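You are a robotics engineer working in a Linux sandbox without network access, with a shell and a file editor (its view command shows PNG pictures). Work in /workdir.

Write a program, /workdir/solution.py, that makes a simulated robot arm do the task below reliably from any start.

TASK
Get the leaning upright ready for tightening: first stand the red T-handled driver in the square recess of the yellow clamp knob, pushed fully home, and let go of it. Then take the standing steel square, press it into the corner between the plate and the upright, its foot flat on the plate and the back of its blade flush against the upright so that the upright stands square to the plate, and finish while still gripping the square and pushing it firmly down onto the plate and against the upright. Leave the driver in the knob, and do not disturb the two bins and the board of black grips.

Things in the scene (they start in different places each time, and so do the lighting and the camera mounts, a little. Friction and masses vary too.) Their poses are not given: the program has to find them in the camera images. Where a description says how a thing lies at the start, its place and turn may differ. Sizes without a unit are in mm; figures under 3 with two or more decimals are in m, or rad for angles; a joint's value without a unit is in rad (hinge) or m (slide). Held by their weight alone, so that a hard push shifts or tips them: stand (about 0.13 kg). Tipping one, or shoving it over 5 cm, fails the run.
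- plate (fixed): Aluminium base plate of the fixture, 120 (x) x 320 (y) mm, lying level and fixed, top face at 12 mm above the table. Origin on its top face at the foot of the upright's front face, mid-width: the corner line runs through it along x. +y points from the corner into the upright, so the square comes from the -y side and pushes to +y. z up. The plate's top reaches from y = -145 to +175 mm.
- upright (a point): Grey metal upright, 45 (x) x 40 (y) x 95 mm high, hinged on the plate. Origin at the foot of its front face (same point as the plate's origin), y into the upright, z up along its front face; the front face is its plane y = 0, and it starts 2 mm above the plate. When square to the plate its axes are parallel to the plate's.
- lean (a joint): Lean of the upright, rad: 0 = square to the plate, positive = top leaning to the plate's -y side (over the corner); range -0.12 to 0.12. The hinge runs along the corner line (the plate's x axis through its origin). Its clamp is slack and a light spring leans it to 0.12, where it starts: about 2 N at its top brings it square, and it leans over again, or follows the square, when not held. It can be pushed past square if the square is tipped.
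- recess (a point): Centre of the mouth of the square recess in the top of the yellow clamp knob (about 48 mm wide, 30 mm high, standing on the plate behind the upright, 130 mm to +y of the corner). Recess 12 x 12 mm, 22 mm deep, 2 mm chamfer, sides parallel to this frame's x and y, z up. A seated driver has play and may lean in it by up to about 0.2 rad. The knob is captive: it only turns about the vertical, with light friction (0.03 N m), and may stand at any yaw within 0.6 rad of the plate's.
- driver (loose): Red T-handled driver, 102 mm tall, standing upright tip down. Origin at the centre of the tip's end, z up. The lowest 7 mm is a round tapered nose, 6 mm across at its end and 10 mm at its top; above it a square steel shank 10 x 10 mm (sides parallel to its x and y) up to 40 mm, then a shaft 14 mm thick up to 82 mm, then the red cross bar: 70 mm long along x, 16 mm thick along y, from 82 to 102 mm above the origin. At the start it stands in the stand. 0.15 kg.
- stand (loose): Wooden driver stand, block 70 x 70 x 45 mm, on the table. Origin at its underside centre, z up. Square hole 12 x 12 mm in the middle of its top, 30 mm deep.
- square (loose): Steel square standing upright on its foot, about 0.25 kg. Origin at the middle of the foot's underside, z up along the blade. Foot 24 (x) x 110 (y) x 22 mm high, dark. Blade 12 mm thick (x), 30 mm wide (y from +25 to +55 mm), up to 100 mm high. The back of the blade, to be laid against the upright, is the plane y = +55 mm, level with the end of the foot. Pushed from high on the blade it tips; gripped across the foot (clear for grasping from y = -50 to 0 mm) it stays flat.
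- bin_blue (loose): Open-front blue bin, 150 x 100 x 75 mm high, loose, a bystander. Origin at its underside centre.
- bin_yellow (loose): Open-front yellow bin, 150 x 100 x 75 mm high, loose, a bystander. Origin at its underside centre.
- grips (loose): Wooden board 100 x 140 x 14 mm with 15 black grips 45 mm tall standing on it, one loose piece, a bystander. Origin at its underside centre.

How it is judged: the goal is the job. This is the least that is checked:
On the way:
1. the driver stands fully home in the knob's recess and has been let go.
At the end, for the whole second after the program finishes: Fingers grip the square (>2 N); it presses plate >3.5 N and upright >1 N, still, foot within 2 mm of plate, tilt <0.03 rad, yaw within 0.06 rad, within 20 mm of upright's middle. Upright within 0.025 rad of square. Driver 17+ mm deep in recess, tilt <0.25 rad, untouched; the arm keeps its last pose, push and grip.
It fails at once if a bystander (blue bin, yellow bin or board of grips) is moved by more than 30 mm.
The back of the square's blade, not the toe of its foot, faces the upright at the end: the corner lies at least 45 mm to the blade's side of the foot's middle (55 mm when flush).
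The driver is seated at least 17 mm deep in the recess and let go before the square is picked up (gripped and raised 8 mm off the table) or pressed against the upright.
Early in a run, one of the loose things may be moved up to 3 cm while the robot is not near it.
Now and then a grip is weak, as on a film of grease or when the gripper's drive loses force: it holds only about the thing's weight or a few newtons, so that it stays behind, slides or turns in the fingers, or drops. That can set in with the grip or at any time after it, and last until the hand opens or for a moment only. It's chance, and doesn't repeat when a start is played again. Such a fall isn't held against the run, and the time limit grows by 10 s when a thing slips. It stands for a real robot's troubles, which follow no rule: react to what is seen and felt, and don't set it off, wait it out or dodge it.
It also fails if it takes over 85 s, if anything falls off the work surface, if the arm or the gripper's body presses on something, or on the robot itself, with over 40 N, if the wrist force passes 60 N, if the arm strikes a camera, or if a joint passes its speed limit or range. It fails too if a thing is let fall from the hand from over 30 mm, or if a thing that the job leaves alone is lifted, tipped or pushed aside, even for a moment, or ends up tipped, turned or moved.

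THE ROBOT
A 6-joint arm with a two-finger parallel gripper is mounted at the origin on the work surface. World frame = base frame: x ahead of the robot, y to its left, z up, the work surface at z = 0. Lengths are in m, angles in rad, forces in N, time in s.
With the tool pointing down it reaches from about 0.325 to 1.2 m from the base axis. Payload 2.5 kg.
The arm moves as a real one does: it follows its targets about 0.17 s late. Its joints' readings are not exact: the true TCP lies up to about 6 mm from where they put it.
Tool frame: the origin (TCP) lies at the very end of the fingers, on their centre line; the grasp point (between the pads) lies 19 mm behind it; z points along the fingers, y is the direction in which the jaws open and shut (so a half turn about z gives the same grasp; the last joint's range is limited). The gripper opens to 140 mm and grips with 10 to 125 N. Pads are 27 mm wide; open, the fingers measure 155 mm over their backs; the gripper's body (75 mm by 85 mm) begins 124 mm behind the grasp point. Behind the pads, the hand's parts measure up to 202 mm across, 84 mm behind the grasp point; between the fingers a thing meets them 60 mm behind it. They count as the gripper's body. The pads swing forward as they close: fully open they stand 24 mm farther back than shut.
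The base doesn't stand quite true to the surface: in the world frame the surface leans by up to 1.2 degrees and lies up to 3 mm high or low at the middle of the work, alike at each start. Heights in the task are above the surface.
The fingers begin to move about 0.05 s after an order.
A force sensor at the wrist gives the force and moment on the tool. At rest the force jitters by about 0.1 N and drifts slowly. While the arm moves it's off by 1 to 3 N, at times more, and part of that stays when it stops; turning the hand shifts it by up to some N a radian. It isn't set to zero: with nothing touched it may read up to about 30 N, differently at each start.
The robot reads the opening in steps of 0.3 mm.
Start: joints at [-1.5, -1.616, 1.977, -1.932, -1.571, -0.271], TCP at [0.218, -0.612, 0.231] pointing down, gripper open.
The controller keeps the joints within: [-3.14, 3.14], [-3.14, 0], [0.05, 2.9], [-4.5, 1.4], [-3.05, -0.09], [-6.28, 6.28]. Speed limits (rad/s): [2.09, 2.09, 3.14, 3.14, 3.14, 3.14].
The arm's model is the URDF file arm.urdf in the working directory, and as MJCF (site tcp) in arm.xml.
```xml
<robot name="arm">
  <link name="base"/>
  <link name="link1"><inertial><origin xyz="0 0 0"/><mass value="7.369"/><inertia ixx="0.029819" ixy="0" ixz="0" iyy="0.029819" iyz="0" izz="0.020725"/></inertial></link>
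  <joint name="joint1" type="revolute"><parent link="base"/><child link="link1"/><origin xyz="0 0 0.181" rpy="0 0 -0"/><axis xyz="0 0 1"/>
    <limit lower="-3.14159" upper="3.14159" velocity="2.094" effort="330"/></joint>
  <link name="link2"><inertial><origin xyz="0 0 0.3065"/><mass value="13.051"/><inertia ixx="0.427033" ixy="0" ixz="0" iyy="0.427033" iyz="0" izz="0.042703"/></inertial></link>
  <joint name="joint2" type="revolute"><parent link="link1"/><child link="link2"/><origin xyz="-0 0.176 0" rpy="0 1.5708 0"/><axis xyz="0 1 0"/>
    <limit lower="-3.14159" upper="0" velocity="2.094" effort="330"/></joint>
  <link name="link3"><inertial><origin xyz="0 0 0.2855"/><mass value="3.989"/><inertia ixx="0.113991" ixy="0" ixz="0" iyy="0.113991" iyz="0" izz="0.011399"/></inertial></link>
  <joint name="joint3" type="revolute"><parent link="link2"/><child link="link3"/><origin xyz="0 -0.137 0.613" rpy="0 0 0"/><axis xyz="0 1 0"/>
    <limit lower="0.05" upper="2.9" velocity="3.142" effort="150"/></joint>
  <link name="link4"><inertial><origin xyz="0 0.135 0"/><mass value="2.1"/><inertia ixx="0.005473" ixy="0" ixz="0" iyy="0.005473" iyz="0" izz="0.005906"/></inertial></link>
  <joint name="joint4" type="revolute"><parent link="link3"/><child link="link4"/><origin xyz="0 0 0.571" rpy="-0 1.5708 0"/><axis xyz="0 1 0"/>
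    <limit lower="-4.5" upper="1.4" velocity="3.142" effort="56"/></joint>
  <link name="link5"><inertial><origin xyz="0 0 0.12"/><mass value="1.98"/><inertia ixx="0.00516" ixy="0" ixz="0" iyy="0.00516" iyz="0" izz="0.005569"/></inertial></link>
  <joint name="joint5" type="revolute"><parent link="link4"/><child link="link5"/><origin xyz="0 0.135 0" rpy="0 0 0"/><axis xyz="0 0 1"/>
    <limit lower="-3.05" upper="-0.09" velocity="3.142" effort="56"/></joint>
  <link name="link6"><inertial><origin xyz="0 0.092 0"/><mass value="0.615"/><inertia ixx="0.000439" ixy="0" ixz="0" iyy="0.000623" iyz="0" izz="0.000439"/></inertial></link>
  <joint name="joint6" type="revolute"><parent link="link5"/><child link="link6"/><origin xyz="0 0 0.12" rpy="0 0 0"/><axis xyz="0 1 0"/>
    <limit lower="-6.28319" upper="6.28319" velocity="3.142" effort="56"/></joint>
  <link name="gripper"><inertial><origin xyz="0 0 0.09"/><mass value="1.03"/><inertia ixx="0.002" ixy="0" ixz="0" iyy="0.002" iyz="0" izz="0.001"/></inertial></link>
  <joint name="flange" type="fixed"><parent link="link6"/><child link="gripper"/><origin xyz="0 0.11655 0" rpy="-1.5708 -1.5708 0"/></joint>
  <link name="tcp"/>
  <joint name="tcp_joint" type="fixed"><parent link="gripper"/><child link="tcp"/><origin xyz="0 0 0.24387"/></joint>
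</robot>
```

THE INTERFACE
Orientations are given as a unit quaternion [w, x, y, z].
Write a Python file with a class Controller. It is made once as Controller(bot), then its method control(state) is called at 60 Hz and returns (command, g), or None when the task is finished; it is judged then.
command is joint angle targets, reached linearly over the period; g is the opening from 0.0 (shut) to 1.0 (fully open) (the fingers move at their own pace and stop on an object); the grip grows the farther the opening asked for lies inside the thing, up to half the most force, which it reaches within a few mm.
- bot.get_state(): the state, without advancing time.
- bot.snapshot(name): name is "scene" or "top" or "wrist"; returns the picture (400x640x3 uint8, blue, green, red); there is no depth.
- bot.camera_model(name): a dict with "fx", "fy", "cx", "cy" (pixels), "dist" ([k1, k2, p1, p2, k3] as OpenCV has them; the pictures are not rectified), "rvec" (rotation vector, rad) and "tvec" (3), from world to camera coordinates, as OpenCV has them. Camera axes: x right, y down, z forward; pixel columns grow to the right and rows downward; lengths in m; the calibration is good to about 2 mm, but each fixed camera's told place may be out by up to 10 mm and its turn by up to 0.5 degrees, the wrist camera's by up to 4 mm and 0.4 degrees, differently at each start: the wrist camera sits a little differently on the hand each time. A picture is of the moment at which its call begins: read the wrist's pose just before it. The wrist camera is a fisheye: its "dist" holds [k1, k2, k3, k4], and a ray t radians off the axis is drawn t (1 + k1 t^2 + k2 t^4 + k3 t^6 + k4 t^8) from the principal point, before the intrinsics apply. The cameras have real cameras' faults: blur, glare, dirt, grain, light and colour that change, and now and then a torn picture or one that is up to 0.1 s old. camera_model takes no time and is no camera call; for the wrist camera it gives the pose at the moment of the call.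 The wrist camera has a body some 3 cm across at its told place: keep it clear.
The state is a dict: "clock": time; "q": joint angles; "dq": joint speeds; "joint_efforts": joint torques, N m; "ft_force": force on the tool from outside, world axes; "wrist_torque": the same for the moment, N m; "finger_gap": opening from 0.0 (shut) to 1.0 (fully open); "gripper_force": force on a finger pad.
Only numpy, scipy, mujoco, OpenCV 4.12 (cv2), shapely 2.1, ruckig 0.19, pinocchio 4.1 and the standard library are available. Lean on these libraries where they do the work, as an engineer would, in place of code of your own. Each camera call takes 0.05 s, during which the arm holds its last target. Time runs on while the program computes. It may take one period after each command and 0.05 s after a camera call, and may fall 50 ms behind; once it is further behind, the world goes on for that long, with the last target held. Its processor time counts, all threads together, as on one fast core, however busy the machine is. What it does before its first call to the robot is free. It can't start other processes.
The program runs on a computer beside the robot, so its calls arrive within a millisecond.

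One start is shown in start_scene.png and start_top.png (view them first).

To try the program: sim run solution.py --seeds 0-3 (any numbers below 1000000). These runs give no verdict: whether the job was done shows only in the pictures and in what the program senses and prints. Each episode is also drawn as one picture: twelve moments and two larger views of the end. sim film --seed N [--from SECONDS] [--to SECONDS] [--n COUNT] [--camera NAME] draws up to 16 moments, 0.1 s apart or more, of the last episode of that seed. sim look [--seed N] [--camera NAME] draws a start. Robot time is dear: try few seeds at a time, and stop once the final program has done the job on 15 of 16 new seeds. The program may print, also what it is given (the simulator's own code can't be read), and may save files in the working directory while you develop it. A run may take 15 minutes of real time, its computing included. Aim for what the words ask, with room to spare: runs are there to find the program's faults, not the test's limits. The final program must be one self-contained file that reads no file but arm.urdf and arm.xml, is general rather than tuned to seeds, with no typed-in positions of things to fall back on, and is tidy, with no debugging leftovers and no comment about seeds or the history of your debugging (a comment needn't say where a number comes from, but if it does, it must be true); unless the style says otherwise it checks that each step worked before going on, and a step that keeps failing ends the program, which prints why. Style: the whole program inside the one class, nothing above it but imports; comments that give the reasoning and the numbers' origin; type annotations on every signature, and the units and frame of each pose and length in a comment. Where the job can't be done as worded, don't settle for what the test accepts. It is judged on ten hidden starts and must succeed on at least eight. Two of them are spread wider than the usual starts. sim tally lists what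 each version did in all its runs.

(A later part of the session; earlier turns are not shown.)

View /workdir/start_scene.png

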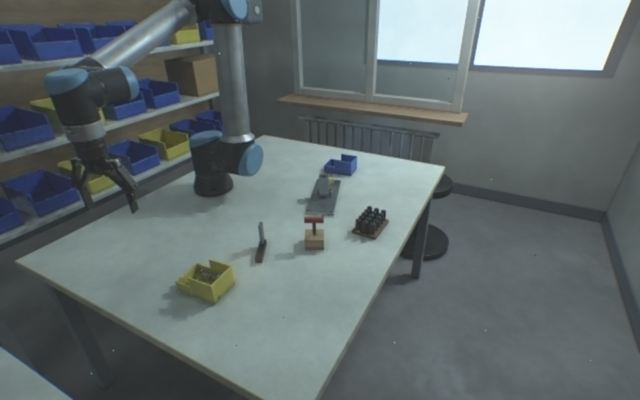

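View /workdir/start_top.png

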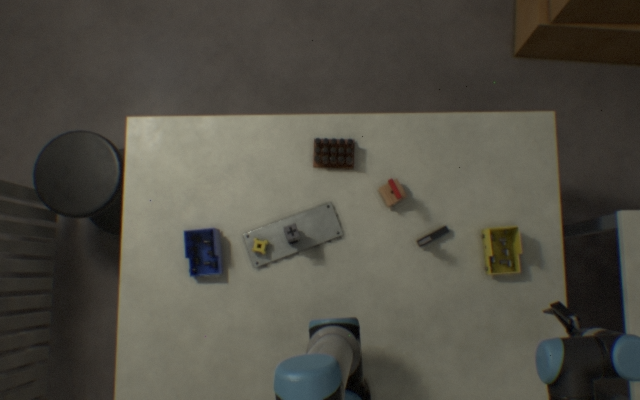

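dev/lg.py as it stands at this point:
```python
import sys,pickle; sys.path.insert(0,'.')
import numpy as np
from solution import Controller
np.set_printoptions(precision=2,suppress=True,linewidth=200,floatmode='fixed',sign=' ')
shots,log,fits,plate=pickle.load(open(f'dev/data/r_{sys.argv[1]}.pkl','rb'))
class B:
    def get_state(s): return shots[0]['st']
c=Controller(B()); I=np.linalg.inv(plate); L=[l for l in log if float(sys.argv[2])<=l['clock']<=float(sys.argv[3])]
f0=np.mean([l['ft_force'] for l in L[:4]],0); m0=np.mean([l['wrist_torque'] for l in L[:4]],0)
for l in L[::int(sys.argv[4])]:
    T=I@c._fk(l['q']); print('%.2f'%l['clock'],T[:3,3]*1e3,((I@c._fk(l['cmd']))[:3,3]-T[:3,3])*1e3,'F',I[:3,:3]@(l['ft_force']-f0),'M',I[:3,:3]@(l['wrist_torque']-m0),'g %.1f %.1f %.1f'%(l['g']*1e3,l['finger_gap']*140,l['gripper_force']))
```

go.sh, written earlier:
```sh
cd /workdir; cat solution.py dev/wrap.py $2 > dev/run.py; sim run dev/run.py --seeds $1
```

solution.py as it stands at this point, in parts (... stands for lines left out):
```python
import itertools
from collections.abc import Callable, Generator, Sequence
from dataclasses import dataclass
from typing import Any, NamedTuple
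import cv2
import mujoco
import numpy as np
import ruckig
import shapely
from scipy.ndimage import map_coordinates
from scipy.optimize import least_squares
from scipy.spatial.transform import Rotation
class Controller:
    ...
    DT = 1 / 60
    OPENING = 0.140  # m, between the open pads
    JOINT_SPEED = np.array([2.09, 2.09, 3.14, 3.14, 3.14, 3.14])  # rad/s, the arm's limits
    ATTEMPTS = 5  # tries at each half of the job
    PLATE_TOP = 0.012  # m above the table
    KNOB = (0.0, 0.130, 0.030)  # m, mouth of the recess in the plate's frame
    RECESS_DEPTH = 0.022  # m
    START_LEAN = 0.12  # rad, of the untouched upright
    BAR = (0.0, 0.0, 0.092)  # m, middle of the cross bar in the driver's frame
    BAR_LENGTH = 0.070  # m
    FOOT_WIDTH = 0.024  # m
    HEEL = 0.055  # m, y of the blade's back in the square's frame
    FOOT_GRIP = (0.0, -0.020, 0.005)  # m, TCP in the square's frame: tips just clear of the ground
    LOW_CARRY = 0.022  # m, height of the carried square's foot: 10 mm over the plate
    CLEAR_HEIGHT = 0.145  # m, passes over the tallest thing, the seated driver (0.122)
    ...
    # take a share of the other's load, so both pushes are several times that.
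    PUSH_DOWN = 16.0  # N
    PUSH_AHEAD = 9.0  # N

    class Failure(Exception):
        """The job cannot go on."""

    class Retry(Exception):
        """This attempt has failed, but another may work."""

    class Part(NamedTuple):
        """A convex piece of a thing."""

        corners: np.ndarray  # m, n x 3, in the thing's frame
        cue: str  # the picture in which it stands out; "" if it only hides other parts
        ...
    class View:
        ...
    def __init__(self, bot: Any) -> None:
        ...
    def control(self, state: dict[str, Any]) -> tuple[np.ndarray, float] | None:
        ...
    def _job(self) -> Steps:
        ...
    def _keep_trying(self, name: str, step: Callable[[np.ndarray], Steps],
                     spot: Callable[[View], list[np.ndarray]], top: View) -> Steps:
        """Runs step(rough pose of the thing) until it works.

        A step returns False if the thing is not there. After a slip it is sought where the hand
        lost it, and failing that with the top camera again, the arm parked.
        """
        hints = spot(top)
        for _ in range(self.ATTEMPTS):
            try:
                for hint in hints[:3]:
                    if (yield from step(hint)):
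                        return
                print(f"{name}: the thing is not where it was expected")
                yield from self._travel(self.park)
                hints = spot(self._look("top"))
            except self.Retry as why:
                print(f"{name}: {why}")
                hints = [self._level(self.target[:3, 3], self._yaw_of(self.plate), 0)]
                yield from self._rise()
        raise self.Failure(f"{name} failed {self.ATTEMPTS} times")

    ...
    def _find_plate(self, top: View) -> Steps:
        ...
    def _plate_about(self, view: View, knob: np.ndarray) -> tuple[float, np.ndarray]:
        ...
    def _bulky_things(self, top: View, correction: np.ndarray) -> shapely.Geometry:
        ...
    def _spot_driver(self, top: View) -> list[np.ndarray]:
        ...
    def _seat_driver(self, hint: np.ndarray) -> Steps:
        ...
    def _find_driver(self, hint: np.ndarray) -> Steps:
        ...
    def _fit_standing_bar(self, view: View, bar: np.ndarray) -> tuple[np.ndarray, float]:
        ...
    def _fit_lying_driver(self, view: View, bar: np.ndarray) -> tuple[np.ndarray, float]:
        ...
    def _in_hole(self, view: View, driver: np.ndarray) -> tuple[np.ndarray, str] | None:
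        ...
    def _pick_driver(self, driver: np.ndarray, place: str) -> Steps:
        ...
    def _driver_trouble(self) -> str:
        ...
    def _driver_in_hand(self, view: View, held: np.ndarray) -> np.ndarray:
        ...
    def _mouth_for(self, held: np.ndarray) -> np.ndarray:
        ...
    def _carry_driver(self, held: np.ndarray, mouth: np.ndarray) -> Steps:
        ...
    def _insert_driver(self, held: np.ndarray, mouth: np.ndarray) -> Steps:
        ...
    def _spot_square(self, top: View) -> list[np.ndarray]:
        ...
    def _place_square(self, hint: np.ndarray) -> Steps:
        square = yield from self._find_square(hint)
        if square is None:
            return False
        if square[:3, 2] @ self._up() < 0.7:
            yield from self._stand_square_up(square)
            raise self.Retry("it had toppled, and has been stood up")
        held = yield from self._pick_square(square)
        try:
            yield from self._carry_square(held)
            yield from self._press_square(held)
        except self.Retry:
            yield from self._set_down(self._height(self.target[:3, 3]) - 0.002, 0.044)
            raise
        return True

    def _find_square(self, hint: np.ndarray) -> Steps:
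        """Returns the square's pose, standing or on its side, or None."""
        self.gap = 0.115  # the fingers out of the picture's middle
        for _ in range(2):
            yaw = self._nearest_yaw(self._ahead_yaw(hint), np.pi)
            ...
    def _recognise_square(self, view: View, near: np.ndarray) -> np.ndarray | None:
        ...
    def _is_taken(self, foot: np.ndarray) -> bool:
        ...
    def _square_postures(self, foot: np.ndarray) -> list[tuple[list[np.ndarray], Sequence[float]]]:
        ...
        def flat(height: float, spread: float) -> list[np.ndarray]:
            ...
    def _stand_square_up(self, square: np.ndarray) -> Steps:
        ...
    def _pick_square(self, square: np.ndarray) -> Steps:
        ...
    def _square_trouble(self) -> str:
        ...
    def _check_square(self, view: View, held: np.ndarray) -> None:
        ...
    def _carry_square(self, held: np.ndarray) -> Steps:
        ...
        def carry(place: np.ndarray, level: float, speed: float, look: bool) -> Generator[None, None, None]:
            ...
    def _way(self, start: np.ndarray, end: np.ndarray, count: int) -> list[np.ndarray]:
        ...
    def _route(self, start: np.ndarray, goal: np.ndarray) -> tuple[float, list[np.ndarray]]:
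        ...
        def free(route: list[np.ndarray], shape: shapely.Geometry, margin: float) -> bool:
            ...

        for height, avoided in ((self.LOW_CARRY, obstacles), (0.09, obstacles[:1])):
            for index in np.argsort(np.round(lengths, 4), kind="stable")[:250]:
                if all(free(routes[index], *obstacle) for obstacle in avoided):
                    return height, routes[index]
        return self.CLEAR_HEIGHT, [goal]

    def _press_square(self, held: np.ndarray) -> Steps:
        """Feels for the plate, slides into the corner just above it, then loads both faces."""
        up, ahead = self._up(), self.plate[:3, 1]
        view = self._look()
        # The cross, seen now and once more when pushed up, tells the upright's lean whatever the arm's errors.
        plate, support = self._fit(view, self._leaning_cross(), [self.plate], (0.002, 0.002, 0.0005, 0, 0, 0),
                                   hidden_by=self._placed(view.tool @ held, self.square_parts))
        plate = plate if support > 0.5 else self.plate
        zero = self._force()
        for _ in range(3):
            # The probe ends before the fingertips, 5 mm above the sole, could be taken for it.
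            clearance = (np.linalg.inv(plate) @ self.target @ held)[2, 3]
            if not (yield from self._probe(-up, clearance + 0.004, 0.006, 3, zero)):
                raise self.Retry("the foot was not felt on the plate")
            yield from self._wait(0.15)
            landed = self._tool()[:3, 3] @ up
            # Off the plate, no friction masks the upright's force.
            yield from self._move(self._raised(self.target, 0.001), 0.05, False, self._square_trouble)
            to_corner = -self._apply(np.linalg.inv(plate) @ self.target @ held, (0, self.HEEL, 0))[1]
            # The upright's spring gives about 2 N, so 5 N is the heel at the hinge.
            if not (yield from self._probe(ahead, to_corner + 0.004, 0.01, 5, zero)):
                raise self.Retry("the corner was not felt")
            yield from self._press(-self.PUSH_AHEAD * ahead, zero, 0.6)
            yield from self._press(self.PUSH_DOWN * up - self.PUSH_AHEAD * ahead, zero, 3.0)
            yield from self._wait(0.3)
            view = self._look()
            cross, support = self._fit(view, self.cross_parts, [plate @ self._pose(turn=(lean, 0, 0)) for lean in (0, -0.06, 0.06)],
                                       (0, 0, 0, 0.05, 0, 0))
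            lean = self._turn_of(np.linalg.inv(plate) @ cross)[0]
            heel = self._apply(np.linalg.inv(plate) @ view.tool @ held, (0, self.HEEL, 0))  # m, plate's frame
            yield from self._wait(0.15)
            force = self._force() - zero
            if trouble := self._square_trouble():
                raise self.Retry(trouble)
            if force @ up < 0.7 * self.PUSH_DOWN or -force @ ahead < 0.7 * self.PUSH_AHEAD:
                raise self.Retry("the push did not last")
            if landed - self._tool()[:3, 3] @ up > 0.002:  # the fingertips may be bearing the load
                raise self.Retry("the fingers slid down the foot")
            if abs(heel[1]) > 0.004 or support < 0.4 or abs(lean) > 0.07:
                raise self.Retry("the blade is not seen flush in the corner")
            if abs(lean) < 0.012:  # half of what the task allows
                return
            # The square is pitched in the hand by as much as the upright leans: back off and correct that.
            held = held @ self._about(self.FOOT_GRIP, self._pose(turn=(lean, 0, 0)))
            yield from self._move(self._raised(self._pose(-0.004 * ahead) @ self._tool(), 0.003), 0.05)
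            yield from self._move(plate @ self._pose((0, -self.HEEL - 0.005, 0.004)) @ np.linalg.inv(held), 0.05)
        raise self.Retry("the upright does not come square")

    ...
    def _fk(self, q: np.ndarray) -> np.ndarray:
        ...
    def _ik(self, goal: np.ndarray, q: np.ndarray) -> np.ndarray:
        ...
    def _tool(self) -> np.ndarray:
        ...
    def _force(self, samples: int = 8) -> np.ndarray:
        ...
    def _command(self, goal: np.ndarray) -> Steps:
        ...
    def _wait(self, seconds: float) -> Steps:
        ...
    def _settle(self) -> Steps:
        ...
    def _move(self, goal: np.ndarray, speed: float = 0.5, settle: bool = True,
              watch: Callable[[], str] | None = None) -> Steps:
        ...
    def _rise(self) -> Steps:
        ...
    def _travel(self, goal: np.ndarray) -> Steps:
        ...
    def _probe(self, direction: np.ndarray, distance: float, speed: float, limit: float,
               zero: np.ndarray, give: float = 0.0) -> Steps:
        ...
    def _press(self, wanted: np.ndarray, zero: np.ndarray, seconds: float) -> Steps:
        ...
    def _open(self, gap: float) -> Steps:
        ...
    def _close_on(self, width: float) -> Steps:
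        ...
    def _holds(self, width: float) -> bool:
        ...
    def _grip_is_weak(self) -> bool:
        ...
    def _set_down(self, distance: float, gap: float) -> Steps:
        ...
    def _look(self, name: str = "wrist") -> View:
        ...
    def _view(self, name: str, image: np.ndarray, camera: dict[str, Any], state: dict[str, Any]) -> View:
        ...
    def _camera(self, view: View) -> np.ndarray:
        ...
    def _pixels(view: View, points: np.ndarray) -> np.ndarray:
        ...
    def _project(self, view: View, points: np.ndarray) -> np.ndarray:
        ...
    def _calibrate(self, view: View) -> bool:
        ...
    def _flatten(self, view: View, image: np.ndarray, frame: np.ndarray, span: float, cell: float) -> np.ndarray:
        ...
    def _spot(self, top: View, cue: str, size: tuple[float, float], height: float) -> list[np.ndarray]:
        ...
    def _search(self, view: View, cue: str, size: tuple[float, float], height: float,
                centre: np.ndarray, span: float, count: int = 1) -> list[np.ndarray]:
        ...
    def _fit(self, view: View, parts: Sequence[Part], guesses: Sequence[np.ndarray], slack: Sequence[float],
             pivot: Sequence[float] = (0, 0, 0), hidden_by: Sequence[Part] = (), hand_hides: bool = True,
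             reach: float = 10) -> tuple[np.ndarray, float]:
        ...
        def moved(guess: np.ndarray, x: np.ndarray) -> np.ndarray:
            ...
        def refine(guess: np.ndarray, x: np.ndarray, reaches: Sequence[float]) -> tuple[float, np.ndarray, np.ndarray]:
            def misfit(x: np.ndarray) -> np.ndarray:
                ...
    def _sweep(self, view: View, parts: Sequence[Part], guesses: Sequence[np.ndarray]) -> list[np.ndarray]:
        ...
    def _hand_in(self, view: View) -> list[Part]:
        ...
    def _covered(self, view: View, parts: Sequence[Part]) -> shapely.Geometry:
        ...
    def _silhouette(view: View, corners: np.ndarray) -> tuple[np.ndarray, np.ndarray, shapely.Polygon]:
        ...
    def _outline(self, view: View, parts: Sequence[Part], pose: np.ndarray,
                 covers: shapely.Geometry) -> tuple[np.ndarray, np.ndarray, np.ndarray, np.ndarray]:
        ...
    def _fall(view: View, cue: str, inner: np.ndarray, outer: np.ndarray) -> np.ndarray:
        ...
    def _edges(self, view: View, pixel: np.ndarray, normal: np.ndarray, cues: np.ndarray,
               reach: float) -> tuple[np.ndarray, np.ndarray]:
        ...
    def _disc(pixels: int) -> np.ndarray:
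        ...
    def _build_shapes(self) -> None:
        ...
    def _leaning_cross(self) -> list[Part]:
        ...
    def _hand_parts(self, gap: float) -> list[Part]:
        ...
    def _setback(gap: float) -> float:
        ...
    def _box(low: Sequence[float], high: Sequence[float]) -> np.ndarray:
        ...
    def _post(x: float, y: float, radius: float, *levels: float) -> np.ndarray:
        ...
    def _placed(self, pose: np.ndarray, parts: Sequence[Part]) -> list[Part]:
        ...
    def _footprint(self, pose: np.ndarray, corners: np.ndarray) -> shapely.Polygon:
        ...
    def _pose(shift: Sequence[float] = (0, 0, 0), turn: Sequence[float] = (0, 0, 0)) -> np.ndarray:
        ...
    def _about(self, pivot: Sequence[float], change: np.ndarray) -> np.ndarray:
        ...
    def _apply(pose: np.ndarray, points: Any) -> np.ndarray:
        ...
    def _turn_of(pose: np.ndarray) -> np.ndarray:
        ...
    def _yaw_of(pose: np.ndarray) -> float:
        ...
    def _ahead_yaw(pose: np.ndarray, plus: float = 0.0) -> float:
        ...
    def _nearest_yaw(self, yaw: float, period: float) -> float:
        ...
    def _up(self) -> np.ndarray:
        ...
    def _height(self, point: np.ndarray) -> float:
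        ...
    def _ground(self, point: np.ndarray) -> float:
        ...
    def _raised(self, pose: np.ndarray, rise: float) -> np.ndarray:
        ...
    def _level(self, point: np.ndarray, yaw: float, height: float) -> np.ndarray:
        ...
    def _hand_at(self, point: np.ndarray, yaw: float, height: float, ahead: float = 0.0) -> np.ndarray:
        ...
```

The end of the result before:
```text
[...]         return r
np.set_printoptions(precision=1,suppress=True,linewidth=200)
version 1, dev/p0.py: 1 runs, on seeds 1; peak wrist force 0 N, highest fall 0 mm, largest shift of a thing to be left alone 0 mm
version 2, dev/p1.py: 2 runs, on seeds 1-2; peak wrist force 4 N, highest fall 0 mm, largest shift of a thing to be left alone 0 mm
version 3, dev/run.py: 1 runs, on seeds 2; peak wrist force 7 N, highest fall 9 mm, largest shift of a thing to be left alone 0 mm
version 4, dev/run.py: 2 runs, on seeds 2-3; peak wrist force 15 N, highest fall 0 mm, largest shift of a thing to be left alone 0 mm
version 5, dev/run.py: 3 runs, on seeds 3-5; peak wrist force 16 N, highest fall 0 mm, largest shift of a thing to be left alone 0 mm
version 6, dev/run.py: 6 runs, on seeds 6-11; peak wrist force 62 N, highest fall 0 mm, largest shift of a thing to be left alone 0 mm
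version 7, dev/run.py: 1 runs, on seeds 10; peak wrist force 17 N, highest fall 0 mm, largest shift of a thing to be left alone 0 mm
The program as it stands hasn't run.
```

```bash
cd /workdir && sed -n 250,277p solution.py; ls dev dev/data; ls pics | tail -20
```

```text
    def _fit_standing_bar(self, view: View, bar: np.ndarray) -> tuple[np.ndarray, float]:
        guess = self._level(bar[:3, 3], self._ahead_yaw(bar), 0.017)
        return self._fit(view, self.driver_parts[:1], [guess], (0.004, 0.004, 0.004, 0.03, 0.03, 0.1), self.BAR)

    def _fit_lying_driver(self, view: View, bar: np.ndarray) -> tuple[np.ndarray, float]:
        """The pose has its y up. The shaft may leave the bar on either side, and the plate's edge may tilt it."""
        guesses = [self._level(bar[:3, 3], self._ahead_yaw(bar) + turn, self._ground(bar[:3, 3]) + 0.008)
                   @ self._pose(turn=(np.pi / 2 - 0.04, 0, 0)) @ self._pose(np.negative(self.BAR))
                   for turn in np.add.outer((0, np.pi), (-0.08, 0.08)).ravel()]
        return self._fit(view, self.driver_parts, guesses, (0.005, 0.002, 0.005, 0.04, 0.1, 0.04), self.BAR)

    def _in_hole(self, view: View, driver: np.ndarray) -> tuple[np.ndarray, str] | None:
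        """Completes a standing driver's pose: its axis runs from the bar to the hole it stands in."""
        bar = self._apply(driver, self.BAR)
        tip, place = self._apply(self.plate, np.subtract(self.KNOB, (0, 0, self.RECESS_DEPTH))), "knob"
        if np.linalg.norm((bar - tip)[:2]) > 0.04:
            stand, support = self._fit(view, self.stand_parts, [self._level(bar, self._yaw_of(driver), 0)],
                                       (0.004, 0.004, 0.001, 0, 0, 0.1), hidden_by=self._placed(driver, self.driver_parts))
            if support < 0.4:
                return None
            tip, place = self._apply(stand, (0, 0, 0.015)), "stand"  # its hole ends 15 mm above the table
            self.stand = self._footprint(stand, self.stand_parts[0].corners)
        upright = self._level(tip, self._yaw_of(driver), self._height(tip))
        across = self._apply(np.linalg.inv(upright), bar)[1]
        # The lean along the bar is left out: the pads will take it away as they close.
        return upright @ self._pose(turn=(-np.arcsin(across / self.BAR[2]), 0, 0)), place

    def _pick_driver(self, driver: np.ndarray, place: str) -> Steps:
dev:
a1.py
a10.py
a2.py
a3.py
a4.py
a5.py
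a6.py
a7.py
a8.py
a9.py
data
fits.py
go.sh
lg.py
p0.py
p1.py
run.py
show.py
t_sq.py
t_top.py
tops
v0.py
vis.py
wrap.py

dev/data:
p1_1294.pkl
p1_328.pkl
r_156.pkl
r_1988.pkl
r_2377.pkl
r_2829.pkl
r_328.pkl
r_4012.pkl
r_4448.pkl
r_4491.pkl
r_6653.pkl
r_9952.pkl
film_15_9.png
film_16_10.png
film_3_1.png
film_3_2.png
film_4_2.png
film_6_2.png
film_6_3.png
film_9_3.png
film_9_4.png
film_9_5.png
look_1.png
look_2.png
look_3.png
look_4.png
look_48.png
look_5.png
look_6.png
look_7.png
part_0_10.png
part_1_10.png
```

```bash
cd /workdir && python3 - <<'E'
s=open('solution.py').read()
def rep(a,b):
    global s
    assert s.count(a)==1,(s.count(a),a)
    s=s.replace(a,b)
rep('''    class Retry(Exception):
        """This attempt has failed, but another may work."""''','''    class Retry(Failure):
        """This attempt has failed, but another may work."""''')
rep('''self._yaw_of(self.plate), 0)]
                yield from self._rise()
''','''self._yaw_of(self.plate), 0)]
''')
rep('''            yield from self._carry_square(held)
            yield from self._press_square(held)
        except self.Retry:
            yield from self._set_down(self._height(self.target[:3, 3]) - 0.002, 0.044)
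            raise
        return True
''','''            yield from self._carry_square(held)
            zero = self._force()
            try:
                yield from self._press_square(held, zero)
            except self.Retry:
                yield from self._back_off(held, zero)  # let go in the corner, the upright's spring could tip it
                raise
        except self.Retry:
            yield from self._set_down(self._height(self.target[:3, 3]) - 0.002, 0.044)
            raise
        return True
''')
rep('''    def _press_square(self, held: np.ndarray) -> Steps:
        """Feels for the plate, slides into the corner just above it, then loads both faces."""''','''    def _press_square(self, held: np.ndarray, zero: np.ndarray) -> Steps:
        """Feels for the plate, slides into the corner just above it, then loads both faces."""''')
rep('''        plate = plate if support > 0.5 else self.plate
        zero = self._force()
''','''        plate = plate if support > 0.5 else self.plate
''')
rep('''            yield from self._move(self._raised(self._pose(-0.004 * ahead) @ self._tool(), 0.003), 0.05)
            yield from self._move(plate @ self._pose((0, -self.HEEL - 0.005, 0.004)) @ np.linalg.inv(held), 0.05)
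        raise self.Retry("the upright does not come square")
''','''            yield from self._back_off(held, zero)
            yield from self._move(plate @ self._pose((0, -self.HEEL - 0.015, 0.004)) @ np.linalg.inv(held), 0.05)
        raise self.Retry("the upright does not come square")

    def _back_off(self, held: np.ndarray, zero: np.ndarray) -> Steps:
        """Takes the load off the square and draws its heel back to 15 mm, clear of the leaning upright."""
        yield from self._press(np.zeros(3), zero, 1.0)
        heel = self._apply(np.linalg.inv(self.plate) @ self.target @ held, (0, self.HEEL, 0))  # m, plate's frame
        back = self.plate[:3, :3] @ (0, min(-0.015 - heel[1], 0), 0.002)
        yield from self._move(self._pose(back) @ self.target, 0.05)
''')
open('solution.py','w').write(s)
E
cat > dev/fA.py <<'E'

_W = Controller
class Controller(_W):
    # real loosening of the grip: once during insertion, once during the final press
    n_ins=0; n_press=0; loose=None
    def _probe(s,d,dist,sp,lim,z,give=0.0):
        if give:
            s.n_ins+=1
            if s.n_ins==1:
                r=yield from super()._probe(d,0.017,sp,lim,z,give); return True
            if s.n_ins<=3: return True
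        return (yield from super()._probe(d,dist,sp,lim,z,give))
    def _press(s,w,z,sec):
        if sec==0.7: return
        if sec==3.0:
            s.n_press+=1
            if s.n_press==1: s.loose=0.0237; print(' loosen', s.state['clock'])
        yield from super()._press(w,z,sec)
    def control(s,st):
        r=super().control(st)
        if r is not None and s.loose:
            if s.gap>0.03: s.loose=None
            else: r=(r[0],s.loose/0.14)
        return r
E
bash dev/go.sh 12 dev/fA.py
```

```text
seed 12: ran (71.12 s, 1.23 s of it while the program computed)
  peaks (forces smoothed over 0.04 s; joint_speed as a share of its limit): {'wrist_N': 16.12, 'joint_speed': 0.51}
  printed:
    tag 3409
     t17.4 insert False tcp [ -0.3 131.5  91.9] F [-0.3 -0.4  0.1] grip 64
    seating the driver: it stuck or slid before it was home
     t29.0 insert True tcp [ -1.7 129.   81.6] F [-3.1  1.1 11.9] grip 65
     route 0.022 1 0.03s
     loosen 46.9667
     t47.0 weak 30
    pressing the square home: the grip has weakened
     route 0.022 1 0.03s
    Done: the driver is seated and the square is pressed into the corner.
    tag 3409 t 69.7 lean -0.003 F [-0.7 -8.9 15.3] up [ -0.5 -15.5 999.9] minsup []
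seed 12 drawn, picture: /workdir/pics/film_17_12.png
1 run
```

View /workdir/pics/film_17_12.png

```bash
cd /workdir && python3 dev/lg.py 3409 44 70 0.5
```

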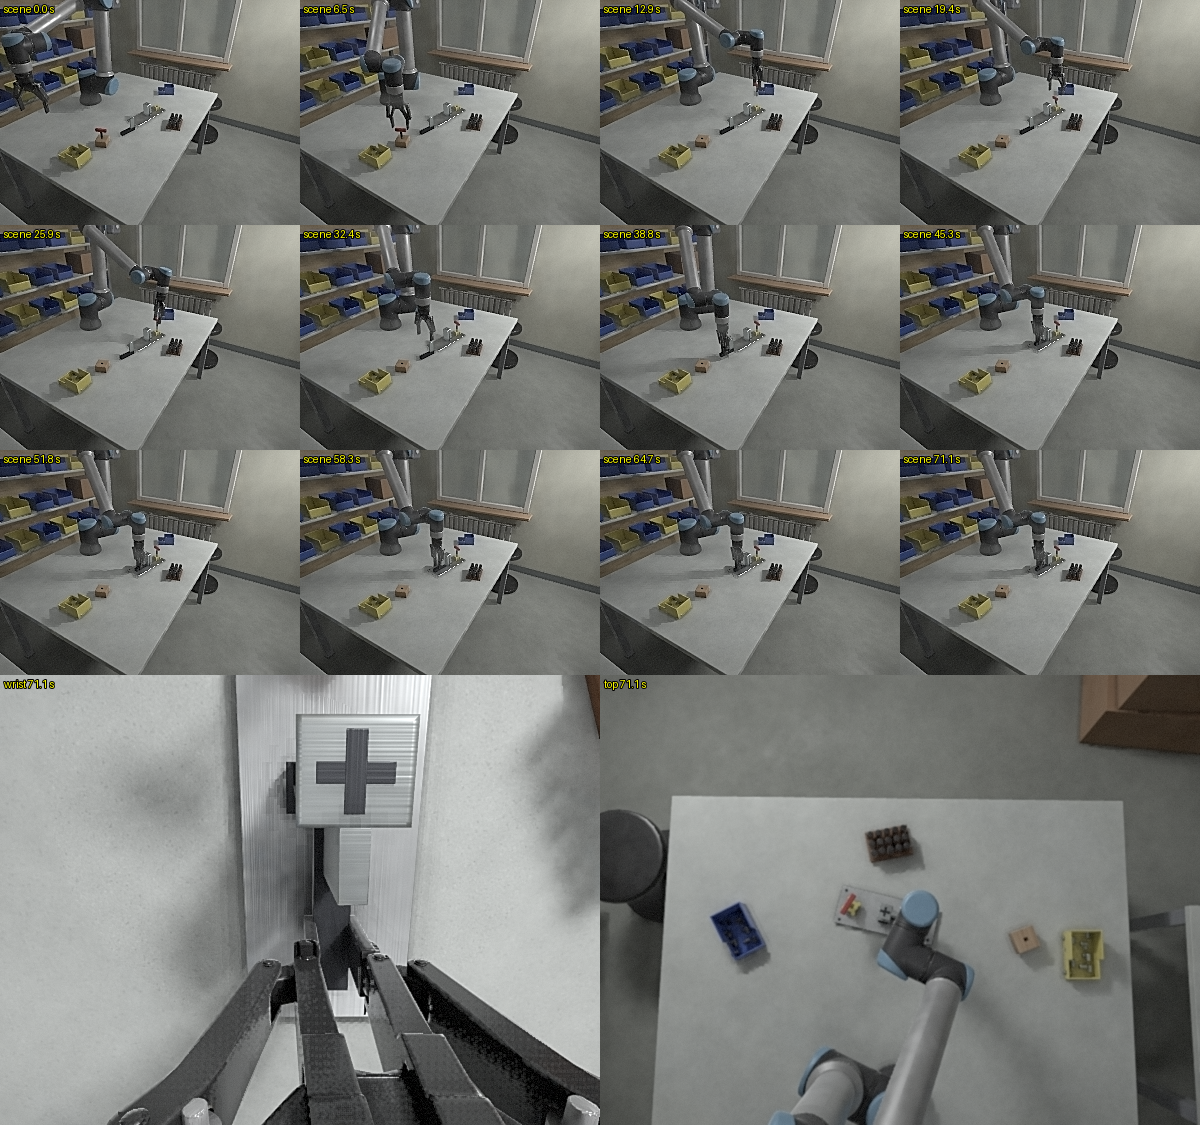

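```text
Traceback (most recent call last):
  File "/workdir/dev/lg.py", line 10, in <module>
    for l in L[::int(sys.argv[4])]:
                 ~~~^^^^^^^^^^^^^
ValueError: invalid literal for int() with base 10: '0.5'
```

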